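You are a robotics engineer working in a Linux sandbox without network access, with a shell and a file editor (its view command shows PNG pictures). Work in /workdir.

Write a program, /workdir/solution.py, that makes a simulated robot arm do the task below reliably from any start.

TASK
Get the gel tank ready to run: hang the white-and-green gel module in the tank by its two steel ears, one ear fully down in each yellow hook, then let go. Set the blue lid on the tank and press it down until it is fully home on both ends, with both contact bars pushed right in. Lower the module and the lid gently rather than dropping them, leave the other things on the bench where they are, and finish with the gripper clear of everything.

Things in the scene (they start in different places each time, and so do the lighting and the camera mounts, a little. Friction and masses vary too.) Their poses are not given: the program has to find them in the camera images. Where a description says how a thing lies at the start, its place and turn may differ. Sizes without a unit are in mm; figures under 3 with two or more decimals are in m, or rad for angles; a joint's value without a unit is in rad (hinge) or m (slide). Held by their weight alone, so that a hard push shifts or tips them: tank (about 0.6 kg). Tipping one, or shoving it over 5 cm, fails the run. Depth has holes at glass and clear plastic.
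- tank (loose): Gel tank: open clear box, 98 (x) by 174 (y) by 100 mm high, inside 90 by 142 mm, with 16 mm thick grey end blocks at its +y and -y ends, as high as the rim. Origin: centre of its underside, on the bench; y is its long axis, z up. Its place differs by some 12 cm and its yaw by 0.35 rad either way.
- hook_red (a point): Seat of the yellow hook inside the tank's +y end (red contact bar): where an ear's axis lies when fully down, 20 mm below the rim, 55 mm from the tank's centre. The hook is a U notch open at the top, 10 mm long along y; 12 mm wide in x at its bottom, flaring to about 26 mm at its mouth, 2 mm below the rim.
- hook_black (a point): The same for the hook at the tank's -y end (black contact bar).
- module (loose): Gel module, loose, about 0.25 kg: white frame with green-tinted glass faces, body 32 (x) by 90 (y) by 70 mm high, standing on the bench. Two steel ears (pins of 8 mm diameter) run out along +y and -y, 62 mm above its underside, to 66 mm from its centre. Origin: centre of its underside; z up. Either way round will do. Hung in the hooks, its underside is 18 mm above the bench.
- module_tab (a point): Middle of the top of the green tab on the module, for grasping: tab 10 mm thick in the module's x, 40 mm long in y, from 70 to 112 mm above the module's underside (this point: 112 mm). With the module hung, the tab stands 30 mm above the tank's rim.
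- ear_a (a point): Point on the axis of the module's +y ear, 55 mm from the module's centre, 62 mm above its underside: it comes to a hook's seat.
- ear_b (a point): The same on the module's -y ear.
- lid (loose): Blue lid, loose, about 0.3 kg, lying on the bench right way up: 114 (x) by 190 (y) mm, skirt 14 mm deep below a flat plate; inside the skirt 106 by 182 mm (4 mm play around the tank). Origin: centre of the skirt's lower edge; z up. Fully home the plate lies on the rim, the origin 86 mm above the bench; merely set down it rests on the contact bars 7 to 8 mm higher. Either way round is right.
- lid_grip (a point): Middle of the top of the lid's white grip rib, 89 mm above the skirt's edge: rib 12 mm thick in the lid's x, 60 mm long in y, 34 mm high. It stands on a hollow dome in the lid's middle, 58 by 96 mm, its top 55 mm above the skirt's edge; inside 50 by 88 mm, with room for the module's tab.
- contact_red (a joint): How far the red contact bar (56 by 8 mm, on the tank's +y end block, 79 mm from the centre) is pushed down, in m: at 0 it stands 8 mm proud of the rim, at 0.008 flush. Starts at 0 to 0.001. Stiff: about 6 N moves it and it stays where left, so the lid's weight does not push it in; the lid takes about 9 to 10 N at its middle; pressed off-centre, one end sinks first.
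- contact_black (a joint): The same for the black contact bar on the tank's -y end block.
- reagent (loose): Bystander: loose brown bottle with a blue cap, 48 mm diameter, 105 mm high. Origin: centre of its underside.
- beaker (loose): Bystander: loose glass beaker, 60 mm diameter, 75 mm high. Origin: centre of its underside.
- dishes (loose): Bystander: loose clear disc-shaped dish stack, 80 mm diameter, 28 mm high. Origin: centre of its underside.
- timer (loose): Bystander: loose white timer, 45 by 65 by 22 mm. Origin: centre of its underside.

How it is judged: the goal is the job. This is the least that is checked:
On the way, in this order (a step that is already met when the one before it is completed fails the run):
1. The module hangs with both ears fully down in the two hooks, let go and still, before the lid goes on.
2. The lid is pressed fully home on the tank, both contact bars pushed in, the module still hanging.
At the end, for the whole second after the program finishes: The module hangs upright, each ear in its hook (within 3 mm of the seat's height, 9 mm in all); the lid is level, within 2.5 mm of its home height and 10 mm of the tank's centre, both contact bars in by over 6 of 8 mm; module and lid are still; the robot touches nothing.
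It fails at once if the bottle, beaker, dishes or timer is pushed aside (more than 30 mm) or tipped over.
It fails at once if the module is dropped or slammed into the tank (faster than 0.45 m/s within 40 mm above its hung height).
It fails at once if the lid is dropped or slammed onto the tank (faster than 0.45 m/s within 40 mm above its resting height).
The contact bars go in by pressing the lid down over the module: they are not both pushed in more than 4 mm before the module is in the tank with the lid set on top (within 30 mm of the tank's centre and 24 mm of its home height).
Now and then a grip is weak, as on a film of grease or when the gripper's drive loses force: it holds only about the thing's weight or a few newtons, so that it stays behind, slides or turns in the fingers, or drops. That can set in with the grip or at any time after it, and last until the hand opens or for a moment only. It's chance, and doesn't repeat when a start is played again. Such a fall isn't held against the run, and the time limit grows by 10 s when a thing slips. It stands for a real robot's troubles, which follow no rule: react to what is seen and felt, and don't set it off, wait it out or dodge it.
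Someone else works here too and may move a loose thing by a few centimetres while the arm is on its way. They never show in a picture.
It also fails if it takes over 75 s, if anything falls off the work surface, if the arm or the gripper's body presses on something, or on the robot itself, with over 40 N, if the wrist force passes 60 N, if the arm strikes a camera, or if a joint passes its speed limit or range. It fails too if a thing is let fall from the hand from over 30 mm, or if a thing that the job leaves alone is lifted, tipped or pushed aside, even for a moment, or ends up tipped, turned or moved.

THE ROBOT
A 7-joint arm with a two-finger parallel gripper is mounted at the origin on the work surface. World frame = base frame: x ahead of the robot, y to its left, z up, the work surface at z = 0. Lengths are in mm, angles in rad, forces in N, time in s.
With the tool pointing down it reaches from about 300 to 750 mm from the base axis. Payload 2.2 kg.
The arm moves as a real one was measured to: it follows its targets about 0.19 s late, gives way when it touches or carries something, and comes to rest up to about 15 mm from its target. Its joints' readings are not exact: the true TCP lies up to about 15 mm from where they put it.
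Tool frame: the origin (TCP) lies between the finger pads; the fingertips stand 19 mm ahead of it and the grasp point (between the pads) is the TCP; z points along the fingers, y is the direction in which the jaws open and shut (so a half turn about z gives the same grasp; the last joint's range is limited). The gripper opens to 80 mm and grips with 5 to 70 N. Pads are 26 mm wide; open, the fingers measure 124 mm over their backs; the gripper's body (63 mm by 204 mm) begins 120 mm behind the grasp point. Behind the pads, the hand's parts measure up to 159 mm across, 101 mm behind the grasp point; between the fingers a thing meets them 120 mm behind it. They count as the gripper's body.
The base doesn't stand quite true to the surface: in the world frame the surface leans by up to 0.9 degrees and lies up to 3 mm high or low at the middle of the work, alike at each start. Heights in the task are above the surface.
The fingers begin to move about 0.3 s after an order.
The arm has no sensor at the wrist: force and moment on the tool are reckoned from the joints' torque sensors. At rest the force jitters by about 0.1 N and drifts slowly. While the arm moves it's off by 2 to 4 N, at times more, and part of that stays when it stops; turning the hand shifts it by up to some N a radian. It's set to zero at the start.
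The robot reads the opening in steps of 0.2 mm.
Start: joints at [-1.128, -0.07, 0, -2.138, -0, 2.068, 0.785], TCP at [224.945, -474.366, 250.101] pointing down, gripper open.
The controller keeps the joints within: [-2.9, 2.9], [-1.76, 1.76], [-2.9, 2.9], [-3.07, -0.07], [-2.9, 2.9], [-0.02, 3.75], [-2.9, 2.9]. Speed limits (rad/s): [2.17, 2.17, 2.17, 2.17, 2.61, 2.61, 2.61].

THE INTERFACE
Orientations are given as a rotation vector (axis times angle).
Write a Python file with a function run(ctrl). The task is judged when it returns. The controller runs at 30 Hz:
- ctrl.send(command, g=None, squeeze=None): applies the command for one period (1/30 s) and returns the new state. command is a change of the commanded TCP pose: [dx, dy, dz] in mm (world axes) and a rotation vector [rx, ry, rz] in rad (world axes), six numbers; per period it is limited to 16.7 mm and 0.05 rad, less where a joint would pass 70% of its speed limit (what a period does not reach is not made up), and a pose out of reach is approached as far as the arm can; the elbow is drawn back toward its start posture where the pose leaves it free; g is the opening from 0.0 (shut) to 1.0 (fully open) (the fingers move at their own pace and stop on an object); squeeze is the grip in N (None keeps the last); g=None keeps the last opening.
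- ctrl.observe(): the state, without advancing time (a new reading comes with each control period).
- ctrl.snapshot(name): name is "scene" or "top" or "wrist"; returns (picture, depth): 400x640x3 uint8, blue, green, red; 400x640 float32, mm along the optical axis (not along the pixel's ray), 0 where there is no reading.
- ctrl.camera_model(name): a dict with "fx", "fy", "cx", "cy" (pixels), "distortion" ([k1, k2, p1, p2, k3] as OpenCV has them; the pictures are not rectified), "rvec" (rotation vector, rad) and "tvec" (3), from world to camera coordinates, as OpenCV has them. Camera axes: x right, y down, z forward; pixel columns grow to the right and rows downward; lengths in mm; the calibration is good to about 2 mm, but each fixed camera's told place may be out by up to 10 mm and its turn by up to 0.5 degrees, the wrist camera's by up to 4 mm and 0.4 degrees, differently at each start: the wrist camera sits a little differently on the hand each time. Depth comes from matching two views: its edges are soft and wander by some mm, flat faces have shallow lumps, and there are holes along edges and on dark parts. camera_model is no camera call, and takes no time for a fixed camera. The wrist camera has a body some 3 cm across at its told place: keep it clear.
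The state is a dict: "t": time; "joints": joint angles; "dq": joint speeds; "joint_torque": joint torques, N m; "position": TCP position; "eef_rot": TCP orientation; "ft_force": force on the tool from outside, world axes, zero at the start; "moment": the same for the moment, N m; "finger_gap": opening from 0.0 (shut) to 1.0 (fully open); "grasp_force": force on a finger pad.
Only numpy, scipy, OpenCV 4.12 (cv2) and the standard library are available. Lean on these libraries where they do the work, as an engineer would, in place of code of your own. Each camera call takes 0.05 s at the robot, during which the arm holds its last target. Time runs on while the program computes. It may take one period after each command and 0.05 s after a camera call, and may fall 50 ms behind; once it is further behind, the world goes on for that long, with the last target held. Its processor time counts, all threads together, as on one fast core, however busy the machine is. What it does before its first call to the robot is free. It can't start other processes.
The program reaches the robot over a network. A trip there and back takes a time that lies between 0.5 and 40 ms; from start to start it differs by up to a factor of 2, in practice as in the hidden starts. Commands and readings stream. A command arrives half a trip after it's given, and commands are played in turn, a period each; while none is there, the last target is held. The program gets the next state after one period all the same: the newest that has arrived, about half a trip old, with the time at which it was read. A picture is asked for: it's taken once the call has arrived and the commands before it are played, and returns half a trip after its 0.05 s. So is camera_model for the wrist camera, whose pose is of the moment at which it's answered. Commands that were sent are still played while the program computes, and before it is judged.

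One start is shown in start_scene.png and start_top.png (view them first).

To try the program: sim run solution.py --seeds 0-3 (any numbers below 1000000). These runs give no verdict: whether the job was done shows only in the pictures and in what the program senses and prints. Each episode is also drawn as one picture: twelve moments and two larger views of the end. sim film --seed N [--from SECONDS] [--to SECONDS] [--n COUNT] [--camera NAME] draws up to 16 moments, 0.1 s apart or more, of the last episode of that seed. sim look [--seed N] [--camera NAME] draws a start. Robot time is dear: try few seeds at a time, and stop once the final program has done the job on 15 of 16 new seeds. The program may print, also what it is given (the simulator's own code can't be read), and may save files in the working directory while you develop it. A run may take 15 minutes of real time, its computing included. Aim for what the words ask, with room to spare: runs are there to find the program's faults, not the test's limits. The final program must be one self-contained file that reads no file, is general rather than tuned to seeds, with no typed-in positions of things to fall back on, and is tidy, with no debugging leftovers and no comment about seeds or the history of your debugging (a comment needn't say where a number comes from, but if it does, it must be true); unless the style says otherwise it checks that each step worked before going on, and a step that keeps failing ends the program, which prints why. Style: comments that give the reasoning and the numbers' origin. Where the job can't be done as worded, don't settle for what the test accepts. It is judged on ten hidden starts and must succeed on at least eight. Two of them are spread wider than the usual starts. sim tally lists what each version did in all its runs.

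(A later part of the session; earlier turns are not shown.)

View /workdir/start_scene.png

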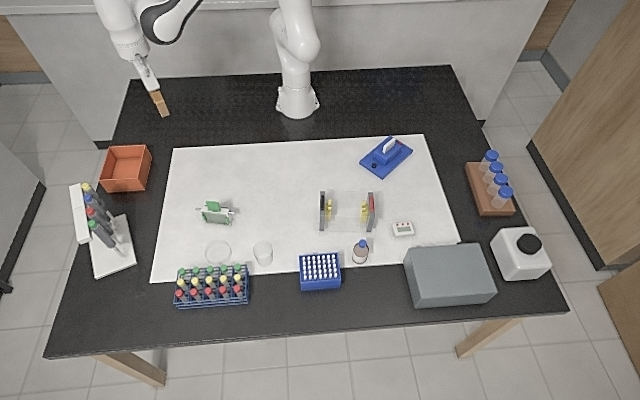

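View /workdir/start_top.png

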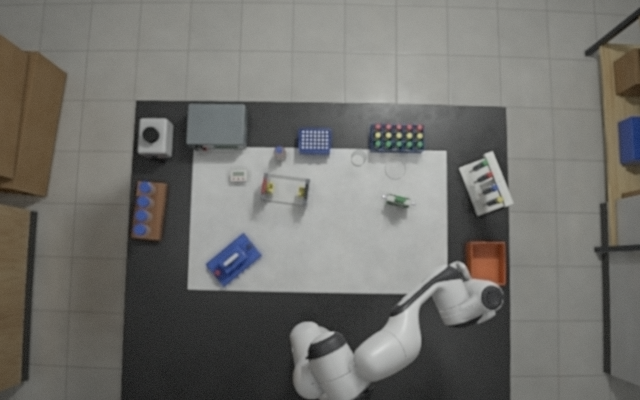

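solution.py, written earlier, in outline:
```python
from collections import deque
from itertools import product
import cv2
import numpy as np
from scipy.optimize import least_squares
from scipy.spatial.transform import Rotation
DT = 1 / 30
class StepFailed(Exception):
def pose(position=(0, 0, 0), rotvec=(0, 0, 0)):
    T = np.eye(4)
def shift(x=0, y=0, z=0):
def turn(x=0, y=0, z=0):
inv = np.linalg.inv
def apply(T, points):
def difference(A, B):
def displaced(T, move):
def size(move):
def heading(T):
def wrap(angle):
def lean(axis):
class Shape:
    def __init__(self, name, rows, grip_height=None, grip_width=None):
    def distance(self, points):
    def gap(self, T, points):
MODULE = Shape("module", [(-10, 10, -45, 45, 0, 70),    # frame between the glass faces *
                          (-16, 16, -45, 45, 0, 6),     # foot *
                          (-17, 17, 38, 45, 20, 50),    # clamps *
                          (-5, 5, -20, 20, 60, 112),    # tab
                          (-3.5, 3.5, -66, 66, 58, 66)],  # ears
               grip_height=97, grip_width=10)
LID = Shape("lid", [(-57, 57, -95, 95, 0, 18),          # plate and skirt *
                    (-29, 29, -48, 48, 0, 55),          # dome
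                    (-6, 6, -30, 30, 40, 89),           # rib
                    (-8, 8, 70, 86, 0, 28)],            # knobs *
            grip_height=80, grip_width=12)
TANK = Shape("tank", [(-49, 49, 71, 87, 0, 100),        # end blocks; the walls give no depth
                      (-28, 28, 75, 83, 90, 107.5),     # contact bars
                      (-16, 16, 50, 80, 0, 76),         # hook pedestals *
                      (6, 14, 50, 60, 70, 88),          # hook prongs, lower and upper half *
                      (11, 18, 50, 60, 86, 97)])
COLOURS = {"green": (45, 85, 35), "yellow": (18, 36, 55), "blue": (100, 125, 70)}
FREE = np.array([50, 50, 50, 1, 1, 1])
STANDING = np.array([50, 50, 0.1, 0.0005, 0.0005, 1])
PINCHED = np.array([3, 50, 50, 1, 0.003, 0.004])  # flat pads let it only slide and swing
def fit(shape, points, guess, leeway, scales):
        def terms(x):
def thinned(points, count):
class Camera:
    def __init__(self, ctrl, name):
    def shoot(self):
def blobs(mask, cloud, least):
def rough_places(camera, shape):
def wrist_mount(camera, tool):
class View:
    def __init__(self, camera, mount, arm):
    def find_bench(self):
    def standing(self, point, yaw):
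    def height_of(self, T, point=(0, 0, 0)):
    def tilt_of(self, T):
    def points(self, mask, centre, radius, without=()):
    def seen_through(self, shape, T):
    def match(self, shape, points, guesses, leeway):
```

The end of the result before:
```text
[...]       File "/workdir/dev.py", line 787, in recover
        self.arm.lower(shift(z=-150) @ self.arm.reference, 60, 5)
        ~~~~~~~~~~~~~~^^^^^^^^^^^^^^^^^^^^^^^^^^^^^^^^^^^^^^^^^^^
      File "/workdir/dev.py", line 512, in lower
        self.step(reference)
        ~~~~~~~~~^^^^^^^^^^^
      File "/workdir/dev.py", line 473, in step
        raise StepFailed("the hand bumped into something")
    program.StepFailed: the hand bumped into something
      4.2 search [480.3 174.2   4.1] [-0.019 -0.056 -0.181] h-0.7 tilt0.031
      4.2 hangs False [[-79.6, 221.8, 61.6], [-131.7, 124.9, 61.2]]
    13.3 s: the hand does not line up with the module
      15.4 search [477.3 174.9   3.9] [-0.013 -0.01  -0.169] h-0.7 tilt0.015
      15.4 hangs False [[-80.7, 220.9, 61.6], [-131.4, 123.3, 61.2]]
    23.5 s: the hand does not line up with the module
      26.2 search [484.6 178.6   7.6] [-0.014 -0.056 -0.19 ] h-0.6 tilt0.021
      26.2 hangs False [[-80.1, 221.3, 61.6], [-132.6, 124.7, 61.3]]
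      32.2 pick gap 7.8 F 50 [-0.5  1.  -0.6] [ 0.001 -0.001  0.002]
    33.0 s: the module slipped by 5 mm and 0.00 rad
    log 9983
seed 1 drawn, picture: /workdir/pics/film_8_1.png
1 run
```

```bash
cd /workdir; cat > lg.py <<'E'
import sys,pickle
from solution import *
np.set_printoptions(suppress=True,linewidth=220)
log,shots,models=pickle.load(open('d/run_%s.pkl'%sys.argv[1],'rb'))
a,b=map(float,sys.argv[2:4]);k=int(sys.argv[4]) if len(sys.argv)>4 else 3
f=lambda v,n=6,d=1:' '.join('%*.*f'%(n,d,x) for x in v)
for ref,cmd,g,s in log[::k]:
    if a<=s['t']<=b:
        T=pose(s['position'],s['eef_rot']);e=difference(T,ref);Ji=np.linalg.pinv(jacobian(s['joints'],T[:3,3]))
        print('%5.2f'%s['t'],f(ref[:3,3]),'|',f(e[:3],5),f(e[3:]*1000,4,0),'| qe',f(-Ji@e*1000,4,0),'| off',f(Ji@difference(cmd,ref)*1000,3,0),'| F',f(s['ft_force'],5),'g %.1f %.0f'%(s['finger_gap']*80,s['grasp_force']))
E
python3 lg.py 9983 3 13.4; python3 lg.py 9983 30.5 34
```

```text
 3.05  496.2   28.1  216.3 |   9.0 -48.8   2.2   -6    3 -218 | qe   54  -36   37  -43   26   14 -144 | off   4  -9   1 -13  12  20 -11 | F   0.4   8.9   0.1 g 56.0 0
 3.15  493.3   50.9  214.9 |  10.9 -44.5   2.0   -6    2 -203 | qe   50  -34   33  -40   26   13 -136 | off   4  -9   1 -13  12  20 -11 | F  -0.3   9.8  -0.3 g 56.0 0
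 3.25  489.8   71.2  213.7 |  12.1 -39.9   1.7   -6    2 -186 | qe   46  -32   30  -38   25   12 -126 | off   4  -9   1 -13  12  20 -11 | F  -0.1   9.3  -1.0 g 56.0 0
 3.35  486.0   88.9  212.6 |  12.6 -34.8   1.4   -6    2 -167 | qe   42  -30   26  -34   24   11 -115 | off   4  -9   1 -13  12  20 -11 | F  -2.0   9.5  -0.4 g 56.0 0
 3.45  482.3  103.8  211.7 |  12.4 -29.5   1.0   -6    2 -146 | qe   36  -28   21  -31   23   10 -103 | off   4  -9   1 -13  12  20 -11 | F  -2.0   9.8   0.4 g 56.0 0
 3.55  478.9  115.7  211.0 |  11.7 -23.8   0.7   -7    2 -123 | qe   30  -25   17  -28   21    9  -89 | off   4  -9   1 -13  12  20 -11 | F  -1.2  10.5  -0.6 g 56.0 0
 3.65  476.3  124.4  210.5 |  10.3 -17.7   0.3   -7    2  -97 | qe   23  -23   11  -25   20    7  -75 | off   4  -9   1 -13  12  20 -11 | F  -3.5   9.3   0.0 g 56.0 0
 3.75  474.6  129.8  210.1 |   8.3 -10.9  -0.2   -8    2  -69 | qe   16  -21    5  -22   19    6  -60 | off   4  -9   1 -13  12  20 -11 | F  -2.7  10.2  -1.1 g 56.0 0
 3.85  473.9  131.6  210.0 |   5.8  -3.4  -0.7   -8    2  -39 | qe    7  -19   -2  -19   18    5  -45 | off   4 -10  -0 -14  13  21 -12 | F  -3.3   9.9  -0.2 g 56.0 0
 3.95  473.9  131.6  210.0 |   3.7   2.3  -1.0   -8    2  -16 | qe    0  -17   -7  -16   16    3  -32 | off   2 -12  -3 -16  15  21 -14 | F  -3.2   9.9   0.8 g 56.0 0
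 4.05  473.9  131.6  210.0 |   2.8   3.6  -1.1   -7    2   -6 | qe   -2  -16   -7  -14   13    3  -23 | off  -2 -14  -7 -18  17  22 -16 | F  -4.2   9.9   0.1 g 56.0 0
 4.30  474.0  135.0  206.0 |   4.0  -6.8   3.2   -2    5    4 | qe    7   -7    8  -17    5   16   15 | off   1 -16  -4 -20  20  22 -11 | F  -4.2   9.8   0.0 g 56.0 0
 4.40  473.9  143.5  196.0 |   4.4 -15.6  12.9    3   14   37 | qe   13    6   24  -32   -5   50   76 | off   2 -12  -1 -22  14  23  -2 | F  -4.3   9.3  -0.2 g 56.0 0
 4.50  473.6  154.6  182.9 |   4.5 -22.5  23.3   10   19   73 | qe   17   23   39  -43  -20   82  139 | off   1  -3   1 -21   1  23   2 | F  -2.6   7.4   1.0 g 56.0 0
 4.60  473.0  165.7  169.9 |   2.6 -24.6  28.5   16   23   88 | qe   17   40   46  -40  -38   98  173 | off   0   1   2 -21  -4  22   3 | F  -3.7   8.4   2.0 g 56.0 0
 4.70  472.4  174.3  159.8 |   0.1 -22.8  25.2   13   24   86 | qe   15   46   42  -26  -44   88  170 | off   0   2   2 -20  -5  22   4 | F  -3.6   9.1   0.3 g 56.0 0
 4.80  472.1  177.8  155.8 |  -2.4 -15.2  14.0    8   20   63 | qe   10   35   25   -6  -37   53  124 | off   1   3   2 -19  -6  22   5 | F  -2.2  10.2   0.2 g 56.0 0
 4.90  472.1  177.8  155.8 |  -4.9  -5.8   1.4    4   16   35 | qe    3   14    9    8  -21   17   62 | off   1   5   2  -9  -8  22   7 | F  -3.6  10.2  -0.1 g 56.0 0
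 5.00  472.1  177.8  155.8 |  -6.1   0.1  -5.2    3   15   22 | qe   -2   -1    0   11  -12    0   29 | off   1   5   2   6 -10  23   9 | F  -3.6   9.0  -0.9 g 56.0 0
 5.10  472.1  177.8  155.8 |  -3.7   2.7  -5.2    5    6   16 | qe   -3   -4   -2    9   -8  -10   17 | off  -2  -4  -1  13 -12   2  11 | F  -3.3   9.9   0.0 g 56.0 0
 5.20  472.1  177.8  155.8 |   1.4   3.2  -1.1    8   -4   11 | qe   -2   -4   -1    1   -6  -12   13 | off  -4 -14  -3  14 -13 -20  13 | F  -2.9  10.6   0.5 g 56.0 0
 5.30  472.1  177.8  155.8 |   6.7   1.7   3.1   10  -14    5 | qe    1   -4    2   -8   -4  -12   11 | off  -3 -15  -1   0 -15 -22  15 | F  -3.2  10.1   0.4 g 56.0 0
 5.40  472.1  177.8  155.8 |   8.3  -1.3   4.5    8  -15    1 | qe    4   -2    5  -10   -2   -9   11 | off   0 -16   2 -15 -16 -24  17 | F  -2.5   9.3   1.4 g 56.0 0
 5.50  472.1  177.8  155.8 |   5.1  -2.8   2.8    3   -5    0 | qe    4   -2    5   -8   -1    0   11 | off   2 -17   4 -17 -16 -25  19 | F  -2.5   8.9   0.6 g 56.0 0
 5.60  472.1  177.8  155.8 |  -0.0  -2.0  -0.5   -1    4    3 | qe    2   -2    2   -2   -1    4    8 | off   3 -17   5 -18 -15  -5  21 | F  -4.2   9.9  -0.0 g 56.0 0
 5.70  472.1  177.8  155.8 |  -3.4   0.1  -2.6   -3    8    6 | qe   -1   -2   -1    3    0    4    3 | off   2 -18   3  -9  -6  16  22 | F  -3.7   9.3   0.0 g 56.0 0
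 5.80  472.1  177.8  155.8 |  -3.6   1.9  -2.2   -2    7    4 | qe   -3   -1   -3    4   -0    3   -2 | off  -1 -18   0   5  -6  17  19 | F  -3.6   8.8  -0.2 g 56.0 0
 5.90  472.1  177.8  155.8 |   0.4   2.9   1.1    3   -6   -1 | qe   -2    2   -2    1   -1   -5   -5 | off  -3  -9  -1  10 -13   4   7 | F  -4.4  10.3  -0.7 g 56.0 0
 6.00  472.1  177.8  155.8 |   5.8   2.1   5.7    7  -17   -6 | qe    0    4    0   -7   -1   -7   -5 | off  -2   0  -1  -0 -17 -18  -2 | F  -4.5   9.3   0.6 g 56.0 0
 6.33  473.6  179.7  156.5 |   0.0  -4.2  -0.6   -7  -22  -16 | qe    2   14    0   24   18  -28  -27 | off   1   1   2   9  -4 -25  -3 | F  -4.1  10.4  -0.4 g 56.0 0
 6.42  474.5  180.8  156.9 |  -2.3  -5.0  -1.7  -11  -28  -19 | qe    1   22   -2   37   25  -37  -38 | off   2   1   2   9  10 -25  -4 | F  -3.8  10.2  -0.4 g 56.0 0
 6.53  474.5  180.8  156.9 |  -3.6  -4.2  -0.6  -14  -18  -11 | qe   -0   20   -3   29   24  -20  -31 | off   1   1   0   9  11 -24  -5 | F  -2.3   9.2  -0.3 g 56.0 0
 6.62  474.5  180.8  156.9 |  -2.6  -2.8   1.0  -13  -14   -9 | qe   -1   16   -3   19   19  -10  -26 | off  -1   3  -1  11  13 -26  -7 | F  -1.9  10.0   0.1 g 56.0 0
 6.72  474.5  180.8  156.9 |  -1.3  -2.6   1.6  -10  -12  -10 | qe   -0   13   -2   13   16   -6  -23 | off  -1   5  -2  13  15 -28  -9 | F  -2.4  10.0   0.2 g 56.0 0
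 6.83  474.5  180.8  156.9 |  -0.5  -3.7   1.3   -9   -9  -12 | qe    1   10    0   10   14   -4  -20 | off   1   7  -0  15  17 -29 -11 | F  -2.4  10.4   0.3 g 56.0 0
 6.92  474.5  180.8  156.9 |  -0.3  -4.1   0.6   -8   -6  -11 | qe    2    7    1    8   12   -3  -16 | off   3   9   2  17  19 -30 -13 | F  -1.8  10.2  -0.1 g 56.0 0
 7.03  474.5  180.8  156.9 |  -0.6  -2.7   0.0   -7   -4   -8 | qe    1    5    0    6   10   -2  -13 | off   4  11   3  19  21 -31 -15 | F  -1.6   9.5   0.4 g 56.0 0
 7.12  474.5  180.8  156.9 |  -1.2  -0.1  -0.3   -5   -2   -4 | qe   -1    3   -2    4    7   -1  -12 | off   2  12   1  20  23 -31 -17 | F  -2.7   8.8   0.4 g 56.0 0
 7.22  474.5  180.8  156.9 |  -1.6   1.9  -0.4   -4   -1   -2 | qe   -3    1   -3    2    5   -0  -12 | off  -1  12  -2  21  25 -24 -19 | F  -3.0   9.0   0.0 g 56.0 0
 7.57  474.5  180.8  155.4 |   2.7  -2.1   2.9    1   -4   -9 | qe    3    2    3   -5    1    4   -4 | off   0  12  -1  12  22  -7 -21 | F  -4.1   9.7   0.3 g 56.0 0
 7.67  474.6  180.7  148.3 |   2.6  -1.9  10.0    0   -3   -6 | qe    2   14    3  -12   -3   22    1 | off   3  12   3  -2  10   8 -18 | F  -3.3   9.5   0.5 g 56.0 0
 7.77  474.8  180.6  137.5 |   0.9  -0.3  18.6   -1    1    3 | qe    0   28    1  -21   -7   50    9 | off   5  12   4  -7   2   8  -8 | F  -2.2   9.5   2.3 g 56.0 0
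 7.87  475.1  180.5  125.3 |  -2.7   2.1  23.8   -2    9   12 | qe   -3   40   -3  -25  -13   73   17 | off   2  12   2  -7   1   9   1 | F  -2.2   9.4   0.7 g 56.0 0
 7.97  475.3  180.4  113.7 |  -5.0   3.4  23.9   -1   13   18 | qe   -4   44   -5  -20  -18   76   24 | off  -1  11  -1  -8  -0  10   1 | F  -1.5   8.7   1.1 g 56.0 0
 8.07  475.5  180.3  105.2 |  -5.5   2.0  19.2    2   16   16 | qe   -1   40   -4  -13  -22   66   28 | off  -1  11  -1  -8  -1  11   2 | F  -3.5  10.4   1.1 g 56.0 0
 8.17  475.5  180.3  101.8 |  -5.1  -0.8   9.8    4   18   10 | qe    3   24   -2   -5  -23   44   29 | off   0  11  -0  -8  -3  13   4 | F  -1.9   9.6   0.2 g 56.0 0
 8.27  475.5  180.3  101.8 |  -4.6  -2.8  -0.2    4   21    6 | qe    6    3    0   -1  -19   21   27 | off   3  11   2  -8  -5  15   6 | F  -3.9   9.2  -0.6 g 56.0 0
 8.37  475.5  180.3  101.8 |  -4.5  -2.5  -5.8    3   22    6 | qe    5  -10    0   -0  -16    9   24 | off   6   3   4   1  -7  17   8 | F  -3.2   8.1   0.4 g 56.0 0
 8.47  475.5  180.3  101.8 |  -3.4   0.3  -6.3    5   16    9 | qe    3  -13   -2   -0  -14    1   21 | off   5  -8   3   1 -10  18  10 | F  -3.8   9.0   0.3 g 56.0 0
 8.57  475.5  180.3  101.8 |  -0.5   4.2  -3.8    8    5   12 | qe   -0  -11   -4   -4  -12   -6   17 | off   5 -13   1  -8 -12   5  12 | F  -3.5   9.1  -0.1 g 56.0 0
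 8.67  475.5  180.3  101.8 |   1.7   5.9  -0.5    9   -3   12 | qe   -2   -7   -5   -6  -10   -7   13 | off   3 -15  -1 -10 -13 -17  14 | F  -3.9   9.5   0.2 g 56.0 0
 8.77  475.5  180.3  101.8 |   2.5   5.1   0.6    8   -5   10 | qe   -1   -5   -4   -6   -8   -7   11 | off   1 -16  -3 -11 -15 -26  16 | F  -2.8  10.4   0.2 g 56.0 0
 8.87  475.5  180.3  101.8 |   1.2   1.7  -0.4    4    1    6 | qe    1   -5   -1   -5   -6   -0   10 | off   1 -18  -3 -13 -17 -27  18 | F  -3.7  10.0   1.1 g 56.0 0
 8.97  475.5  180.3  101.8 |   0.3  -1.5  -1.5    1    6    3 | qe    3   -5    1   -3   -4    3   10 | off   4 -19  -1 -14 -19  -7  20 | F  -3.4   9.7  -0.4 g 56.0 0
 9.07  475.5  180.3  101.8 |   0.2  -2.5  -1.8   -1    6    2 | qe    3   -5    2   -2   -2    3    9 | off   6 -20   1 -14 -20  14  22 | F  -2.6   9.6  -0.4 g 56.0 0
 9.17  475.5  180.3  101.8 |   0.0  -0.9  -0.9   -1    4    4 | qe    1   -3    1   -2   -1    3    7 | off   7 -21   2 -15 -20  15  24 | F  -2.9   8.5  -0.1 g 56.0 0
 9.27  475.5  180.3  101.8 |   0.1   2.0   0.9   -0   -1    7 | qe   -2    0   -2   -2    1    2    3 | off   5 -21   1 -16  -8  15  26 | F  -3.0   9.9  -0.7 g 56.0 0
 9.37  475.5  180.3  101.8 |   0.1   3.8   2.5    1   -4    5 | qe   -4    3   -3   -2    1    2   -3 | off   0 -12  -1 -16   4  16  22 | F  -3.2  10.2   0.1 g 56.0 0
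 9.47  475.5  180.3  101.8 |   0.6   2.8   2.9    1   -5   -2 | qe   -3    4   -2   -2    2    2   -8 | off  -2  -2  -2 -17   4  17  10 | F  -2.4   9.8  -0.3 g 56.0 0
 9.57  475.5  180.3  101.8 |   0.5  -0.5   1.9   -1   -2   -8 | qe   -0    4    1    0    2    2   -9 | off  -2  -1  -1 -17   5  17   1 | F  -2.2   9.8   0.4 g 56.0 0
 9.87  474.6  180.5  101.1 |  -0.8  -3.6  -0.0   -4    2  -13 | qe    2    3    3    4    3    3  -11 | off   1  -0   2  -4   5  18  -1 | F  -2.9   9.9   0.5 g 56.0 0
 9.97  473.7  180.8  100.3 |   0.1  -3.0   0.8   -3   -1  -13 | qe    1    4    3    2    5    2  -13 | off   3   0   4  11   6  18  -3 | F  -3.2   9.2  -0.4 g 56.0 0
10.07  473.7  180.8  100.3 |   1.4  -0.3   1.8   -1   -7   -9 | qe   -1    4    1    1    5   -3  -13 | off   2   1   4  12   7   7  -5 | F  -2.8   9.0  -0.3 g 56.0 0
10.17  473.7  180.8  100.3 |   3.4   3.1   3.9    2  -13   -5 | qe   -3    4   -1   -4    5   -5  -13 | off  -0   2   1   4   8 -14  -7 | F  -2.1   9.2   0.9 g 56.0 0
10.27  473.7  180.8  100.3 |   3.7   4.1   4.3    2  -14   -3 | qe   -4    3   -2   -5    6   -5  -13 | off  -3   3  -1 -11   9 -24  -9 | F  -1.8   9.2  -0.1 g 56.0 0
10.37  473.7  180.8  100.3 |   0.5   1.0   1.4   -3   -3   -6 | qe   -3    1   -0   -2    6    2  -13 | off  -4   4  -1 -16  10 -18 -11 | F  -1.5   9.7   0.7 g 56.0 0
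10.47  473.7  180.8  100.3 |  -4.6  -3.9  -4.1   -9   12   -9 | qe    0   -2    2    6    6    6  -11 | off  -3  -2   0  -7  12   2 -13 | F  -1.8  10.3   0.2 g 56.0 0
10.57  473.7  180.8  100.3 |  -6.7  -6.4  -7.0  -11   18   -9 | qe    2   -5    4   10    6    6   -9 | off  -0 -12   4   8  14  17 -15 | F  -2.2  10.5  -1.0 g 56.0 0
10.67  473.7  180.8  100.3 |  -1.7  -3.9  -4.0   -6    4   -6 | qe    1   -4    3    5    6   -3   -7 | off   1 -16   6  14  15  19 -17 | F  -3.2   9.2  -1.0 g 56.0 0
10.77  473.7  180.8  100.3 |   6.9   1.8   3.4    3  -17   -1 | qe   -1   -2    1   -8    7  -11   -6 | off   1 -17   6  10  17  -3 -19 | F  -2.8   9.1  -0.1 g 56.0 0
10.87  473.7  180.8  100.3 |  11.8   6.2   9.4    8  -30    3 | qe   -3    1   -1  -18    7  -11   -6 | off  -1 -14   3  -5  19 -25 -21 | F  -1.3  10.5   1.2 g 56.0 0
10.97  473.7  180.8  100.3 |   9.9   6.3   9.4    5  -26    5 | qe   -4    3   -2  -18    8   -5   -7 | off  -4  -4   1 -16  20 -27 -22 | F  -1.3  11.0   0.9 g 56.0 0
11.07  473.7  180.8  100.3 |   2.0   1.3   3.8   -3   -5    2 | qe   -2    4   -1   -7    7    7   -6 | off  -5   2   0 -18  22 -14 -24 | F  -1.9  10.0   0.1 g 56.0 0
11.17  473.7  180.8  100.3 |  -5.3  -4.2  -3.2  -10   13   -2 | qe    0    1    2    8    6    9   -4 | off  -4   3   2 -14  24   8 -25 | F  -2.5   8.7   0.4 g 56.0 0
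11.27  473.7  180.8  100.3 |  -8.4  -6.7  -7.0  -12   21   -3 | qe    2   -3    3   13    4    9   -1 | off  -2  -3   5   1  26  17 -26 | F  -3.3   8.1  -1.4 g 56.0 0
11.37  473.7  180.8  100.3 |  -5.4  -4.6  -5.7   -6   12   -1 | qe    2   -3    2   11    2   -0    2 | off   0 -13   6  12  26  19 -19 | F  -2.4   8.8  -0.3 g 56.0 0
11.68  475.6  182.3  101.9 |   9.6   6.2   8.0   11  -24    2 | qe   -2    1   -2  -16   -2   -9   -1 | off  -1  -7   2  -3  14  -4 -15 | F  -2.8   8.9  -0.5 g 56.0 0
11.78  478.3  184.4  104.0 |   6.7   3.7   5.8    8  -17   -3 | qe   -1    2   -1  -10   -1   -7   -4 | off  -4   2  -1 -18   2 -26 -25 | F  -3.1   9.3  -0.6 g 56.0 0
11.88  478.6  184.6  104.2 |   0.9   0.0   1.2    2   -2   -3 | qe    0    2    0   -0   -1   -1   -1 | off  -2   3   0 -20   1 -27 -24 | F  -1.8   9.2   0.1 g 56.0 0
11.97  478.6  184.6  104.2 |  -7.0  -4.4  -5.8   -6   17    2 | qe    2   -1    1   11   -1    5    6 | off   1  -0   2  -7   1  -7 -15 | F  -2.7   9.0   0.2 g 56.0 0
12.07  478.6  184.6  104.2 | -10.1  -5.2  -9.1   -9   24    5 | qe    2   -5    1   16   -1    5    8 | off   2 -10   3   8   4  14  -2 | F  -1.9   8.7  -0.3 g 56.0 0
12.18  478.6  184.6  104.2 |  -6.0  -2.1  -5.9   -5   14    8 | qe    0   -4   -1    9   -1    1    8 | off   1 -17   2  10   4  15   2 | F  -3.4   9.2  -1.9 g 56.0 0
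12.28  478.6  184.6  104.2 |   3.4   2.6   1.7    4   -8    9 | qe   -1   -2   -1   -5   -1   -6    8 | off  -1 -18  -1   7   4   1   4 | F  -3.2   9.8   0.5 g 56.0 0
12.38  478.6  184.6  104.2 |   9.7   4.2   8.3    9  -22    8 | qe    0    2   -1  -16   -0   -6    8 | off  -2 -12  -2  -8   6 -20   6 | F  -3.1   9.7   0.6 g 56.0 0
12.47  478.6  184.6  104.2 |   9.9   1.8   8.8    8  -22    4 | qe    2    4    1  -15   -0   -4    7 | off   1  -2   1 -19   8 -28   8 | F  -1.8  10.3   1.7 g 56.0 0
12.57  478.6  184.6  104.2 |   1.5  -2.8   2.8   -1    0    1 | qe    3    4    3   -3    0    8    7 | off   2   2   3 -21  13 -15  10 | F  -3.0  10.3   1.1 g 56.0 0
12.68  478.6  184.6  104.2 |  -7.2  -5.3  -4.9   -8   19    2 | qe    2    1    2   11    0   10    6 | off   3   3   4 -12  16   7  11 | F  -3.1  10.1   0.6 g 56.0 0
12.78  478.6  184.6  104.2 | -11.0  -4.7  -8.5  -11   26    2 | qe    0   -3    0   16    1    9    2 | off   3  -7   4   3  19  16  13 | F  -3.8   9.6  -0.5 g 56.0 0
12.88  478.6  184.6  104.2 |  -6.6  -1.2  -6.0   -5   12    1 | qe   -1   -3   -1   12    1   -2   -2 | off  -0 -16   2  10  19  17   6 | F  -3.8   9.4  -0.8 g 56.0 0
12.97  478.6  184.6  104.2 |   2.0   2.8   0.4    3   -8   -1 | qe   -2   -2   -1   -1    1   -9   -5 | off  -3 -17   0  11  21  -4  -6 | F  -2.4   9.4   0.0 g 56.0 0
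13.07  478.6  184.6  104.2 |   8.9   4.0   6.8    8  -22   -3 | qe   -1    1   -0  -13    1   -9   -5 | off  -4 -14   1  -3  24 -26 -11 | F  -2.8  10.1   0.4 g 56.0 0
13.18  478.6  184.6  104.2 |   9.6   2.3   8.2    8  -22   -7 | qe    1    3    2  -14    1   -5   -5 | off  -2  -5   3 -18  25 -28 -12 | F  -2.7   9.4   0.8 g 56.0 0
13.36  478.6  184.6  104.2 |  -4.5  -3.3  -2.0   -5   12   -8 | qe    1    2    2    5    0   10   -5 | off   1   2   5 -15  21 -15 -14 | F  -2.2   8.8   0.6 g 56.0 0
30.57  475.3  181.1  101.3 |  -0.6   1.1  -0.7    0    3    4 | qe   -1   -2   -1   -2   -2    2    4 | off   1 -19  -2 -11 -10  -6  13 | F  -1.8  10.9  -0.7 g 56.0 0
30.68  475.3  181.1  101.3 |  -0.5   1.1  -0.6    0    3    4 | qe   -1   -2   -1   -2   -2    2    4 | off  -0 -19  -3 -11 -10  14  14 | F  -2.0  11.1  -0.6 g 56.0 0
30.77  475.3  181.1  101.3 |   0.3   0.2   0.3    1    1    2 | qe    0   -0   -0   -2   -2    1    4 | off   1 -20  -2 -11 -10  14  15 | F  -2.5  10.9  -0.7 g 56.0 0
30.88  475.3  181.1  101.3 |   1.7  -0.6   2.0    2   -3   -0 | qe    2    3    1   -2   -1    0    4 | off   4 -11   1 -12 -11   8  16 | F  -1.7   9.8   0.1 g 56.0 0
30.98  475.3  181.1  101.3 |   1.9  -0.4   2.7    3   -5    0 | qe    1    4    1   -2   -1    0    4 | off   5  -1   2 -12 -11   3  17 | F  -1.6   9.7  -0.3 g 56.0 0
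31.07  475.3  181.1  101.3 |   0.6   0.1   1.8    2   -3    2 | qe    1    4   -0    0   -1    0    4 | off   5   0   1  -9 -12   3  18 | F  -1.9   9.7  -0.4 g 56.0 0
31.25  475.3  181.1  101.3 |  -2.2   0.3  -0.6   -0    3    4 | qe   -1    2   -1    4   -1    0    3 | off   2   1  -2   5 -12   4  19 | F  -2.9   9.6  -0.2 g 56.0 0
31.35  475.3  181.1  101.3 |  -2.1   0.3  -0.6   -0    3    3 | qe   -1    2   -1    4   -1    0    2 | off   1   2  -3  15 -12   3  20 | F  -3.2   9.3  -0.1 g 56.0 0
31.45  475.3  181.1  101.3 |   0.2   0.5   1.1    1   -1    1 | qe   -0    2   -0   -0   -1    0    1 | off   1   2  -3  16 -12   5  20 | F  -3.4   9.0  -0.0 g 56.0 0
31.55  475.3  181.1  101.3 |   4.0   0.9   3.8    4   -8   -1 | qe    1    2    1   -7   -1    0    1 | off   3   3  -0   2 -12   4  16 | F  -3.5   8.7   0.1 g 54.3 0
31.65  475.3  181.1  101.3 |   4.9   1.2   4.5    4   -9   -2 | qe    1    2    1   -9   -1    0    1 | off   5   3   1 -12 -13   4  16 | F  -4.1   9.7   0.7 g 45.9 0
31.75  475.3  181.1  101.3 |   3.0   0.8   2.6    3   -5   -1 | qe    0    1    0   -6   -1    0    1 | off   4   4   1 -14 -12   4  16 | F  -3.2   9.5   0.2 g 36.3 0
31.85  475.3  181.1  101.3 |  -1.4  -0.2  -1.4   -1    3    0 | qe   -0   -1   -0    2   -1    0    0 | off   3  -4  -1 -12 -11   4  16 | F  -3.7   9.9   0.9 g 26.4 0
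31.95  475.3  181.1  101.3 |  -4.0  -1.1  -3.8   -3    9    1 | qe   -0   -3   -0    6   -1    0    0 | off   2 -14  -1   2 -11   4  15 | F  -3.1  10.2  -0.9 g 16.4 0
32.05  475.3  181.1  101.3 |  -2.8  -0.7  -2.9   -2    6    0 | qe   -0   -2   -0    4   -1   -0    0 | off   2 -15  -1  13 -11   4  15 | F  -2.1   9.2  -3.1 g 7.8 50
32.15  475.3  181.1  101.3 |   1.0   0.7   0.0    1   -1    0 | qe   -0   -2   -0   -3   -1   -1    1 | off   2 -16  -1   9  -9 -17  16 | F  -3.8   9.4  -2.5 g 7.8 50
32.25  475.3  181.1  103.2 |   5.2   2.4   1.7    4   -9    1 | qe   -0   -6   -0  -10   -0   -6    0 | off   1 -17  -1  -5  -6 -25  13 | F  -1.9   9.1  -1.3 g 7.8 50
32.35  475.3  181.1  110.3 |   4.7   2.1  -5.6    3   -7    0 | qe   -0  -20   -0   -6    1  -22   -1 | off   0 -17   1 -16   5 -25   3 | F  -3.2   9.5  -1.0 g 7.8 50
32.45  475.3  181.1  117.4 |   0.7   0.5 -14.8   -1    4    0 | qe   -0  -34    0    1    2  -30   -2 | off  -0 -17   1 -13   9 -24  -0 | F  -2.8   9.5  -1.2 g 7.8 50
32.55  475.3  181.1  119.3 |  -2.8  -1.0 -17.0   -6   14   -0 | qe   -0  -35    0    3    2  -23   -2 | off  -0 -19   1  -1   9 -23  -0 | F  -3.6   9.1  -2.9 g 7.8 50
32.65  475.3  181.1  119.3 |  -2.4  -1.0 -12.8   -5   11   -0 | qe   -0  -26    0    3    2  -17   -2 | off  -0 -21   1   7  10 -24  -0 | F  -3.0   8.9  -3.3 g 7.8 50
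32.75  475.3  181.1  119.3 |   1.0   0.3  -5.6   -0   -1   -0 | qe   -0  -13    0    1    2  -15   -2 | off   0 -23   1   8  10 -26  -1 | F  -3.4   8.8  -1.5 g 7.8 50
32.85  475.3  181.1  119.3 |   3.8   1.4   0.9    3  -11   -0 | qe   -0   -2    0   -3    2  -11   -2 | off   0 -25   1  -1  11 -28  -1 | F  -2.6   9.5  -2.1 g 7.8 50
33.03  475.3  181.1  119.2 |   2.3   0.6   3.8    1   -7   -1 | qe   -0    5    0   -3    2    2   -2 | off   0 -19   1 -15  11 -29  -2 | F  -2.5   9.0  -2.0 g 7.8 50
33.13  475.3  181.1  118.1 |  -1.2  -0.8   2.7   -2    2   -1 | qe   -0    7    0    0    2    9   -2 | off  -0  -9   1 -20  12  -8  -3 | F  -2.4   9.0  -2.4 g 7.8 50
33.23  475.3  181.1  115.8 |  -5.3  -2.4   1.5   -5   10   -1 | qe   -0   11    0    7    1   16   -1 | off  -0  -4   1  -6  12  13  -3 | F  -3.0   9.7  -1.4 g 7.8 50
33.33  475.3  181.1  112.4 |  -7.4  -3.2   2.2   -7   15   -1 | qe   -0   15   -0    9    1   23   -1 | off  -0  -3   1   9  12  15  -4 | F  -3.0   8.9  -2.2 g 7.8 50
33.43  475.3  181.1  107.9 |  -3.8  -1.7   6.8   -2    3   -0 | qe   -0   22   -0    6    0   20   -0 | off   0  -2   0  11   5  17   3 | F  -3.7   9.6  -2.7 g 7.8 50
33.53  475.3  181.1  102.6 |   0.4   0.1  13.1    3   -9   -0 | qe   -0   30   -0    0   -0   20    0 | off   1  -0  -0  13  -4  16  10 | F  -4.0   9.9  -1.7 g 7.8 50
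33.63  475.3  181.1   96.4 |   2.7   1.2  18.1    5  -15    0 | qe   -0   37   -0   -4   -1   26    1 | off   1   2  -1   1 -10  15  18 | F  -3.7   8.8  -1.3 g 7.8 50
33.73  475.3  181.1   89.6 |   2.6   1.1  20.4    5  -12    0 | qe   -0   41   -0   -8   -2   35    2 | off   1   4  -2 -11 -10  14  17 | F  -2.7   9.5  -1.0 g 7.8 50
33.83  475.3  181.1   82.1 |   0.2  -0.0  19.0    1   -2   -0 | qe    0   40   -0   -8   -3   45    3 | off   2   6  -1 -11 -11  15  18 | F  -2.6  10.6  -1.4 g 7.8 50
```

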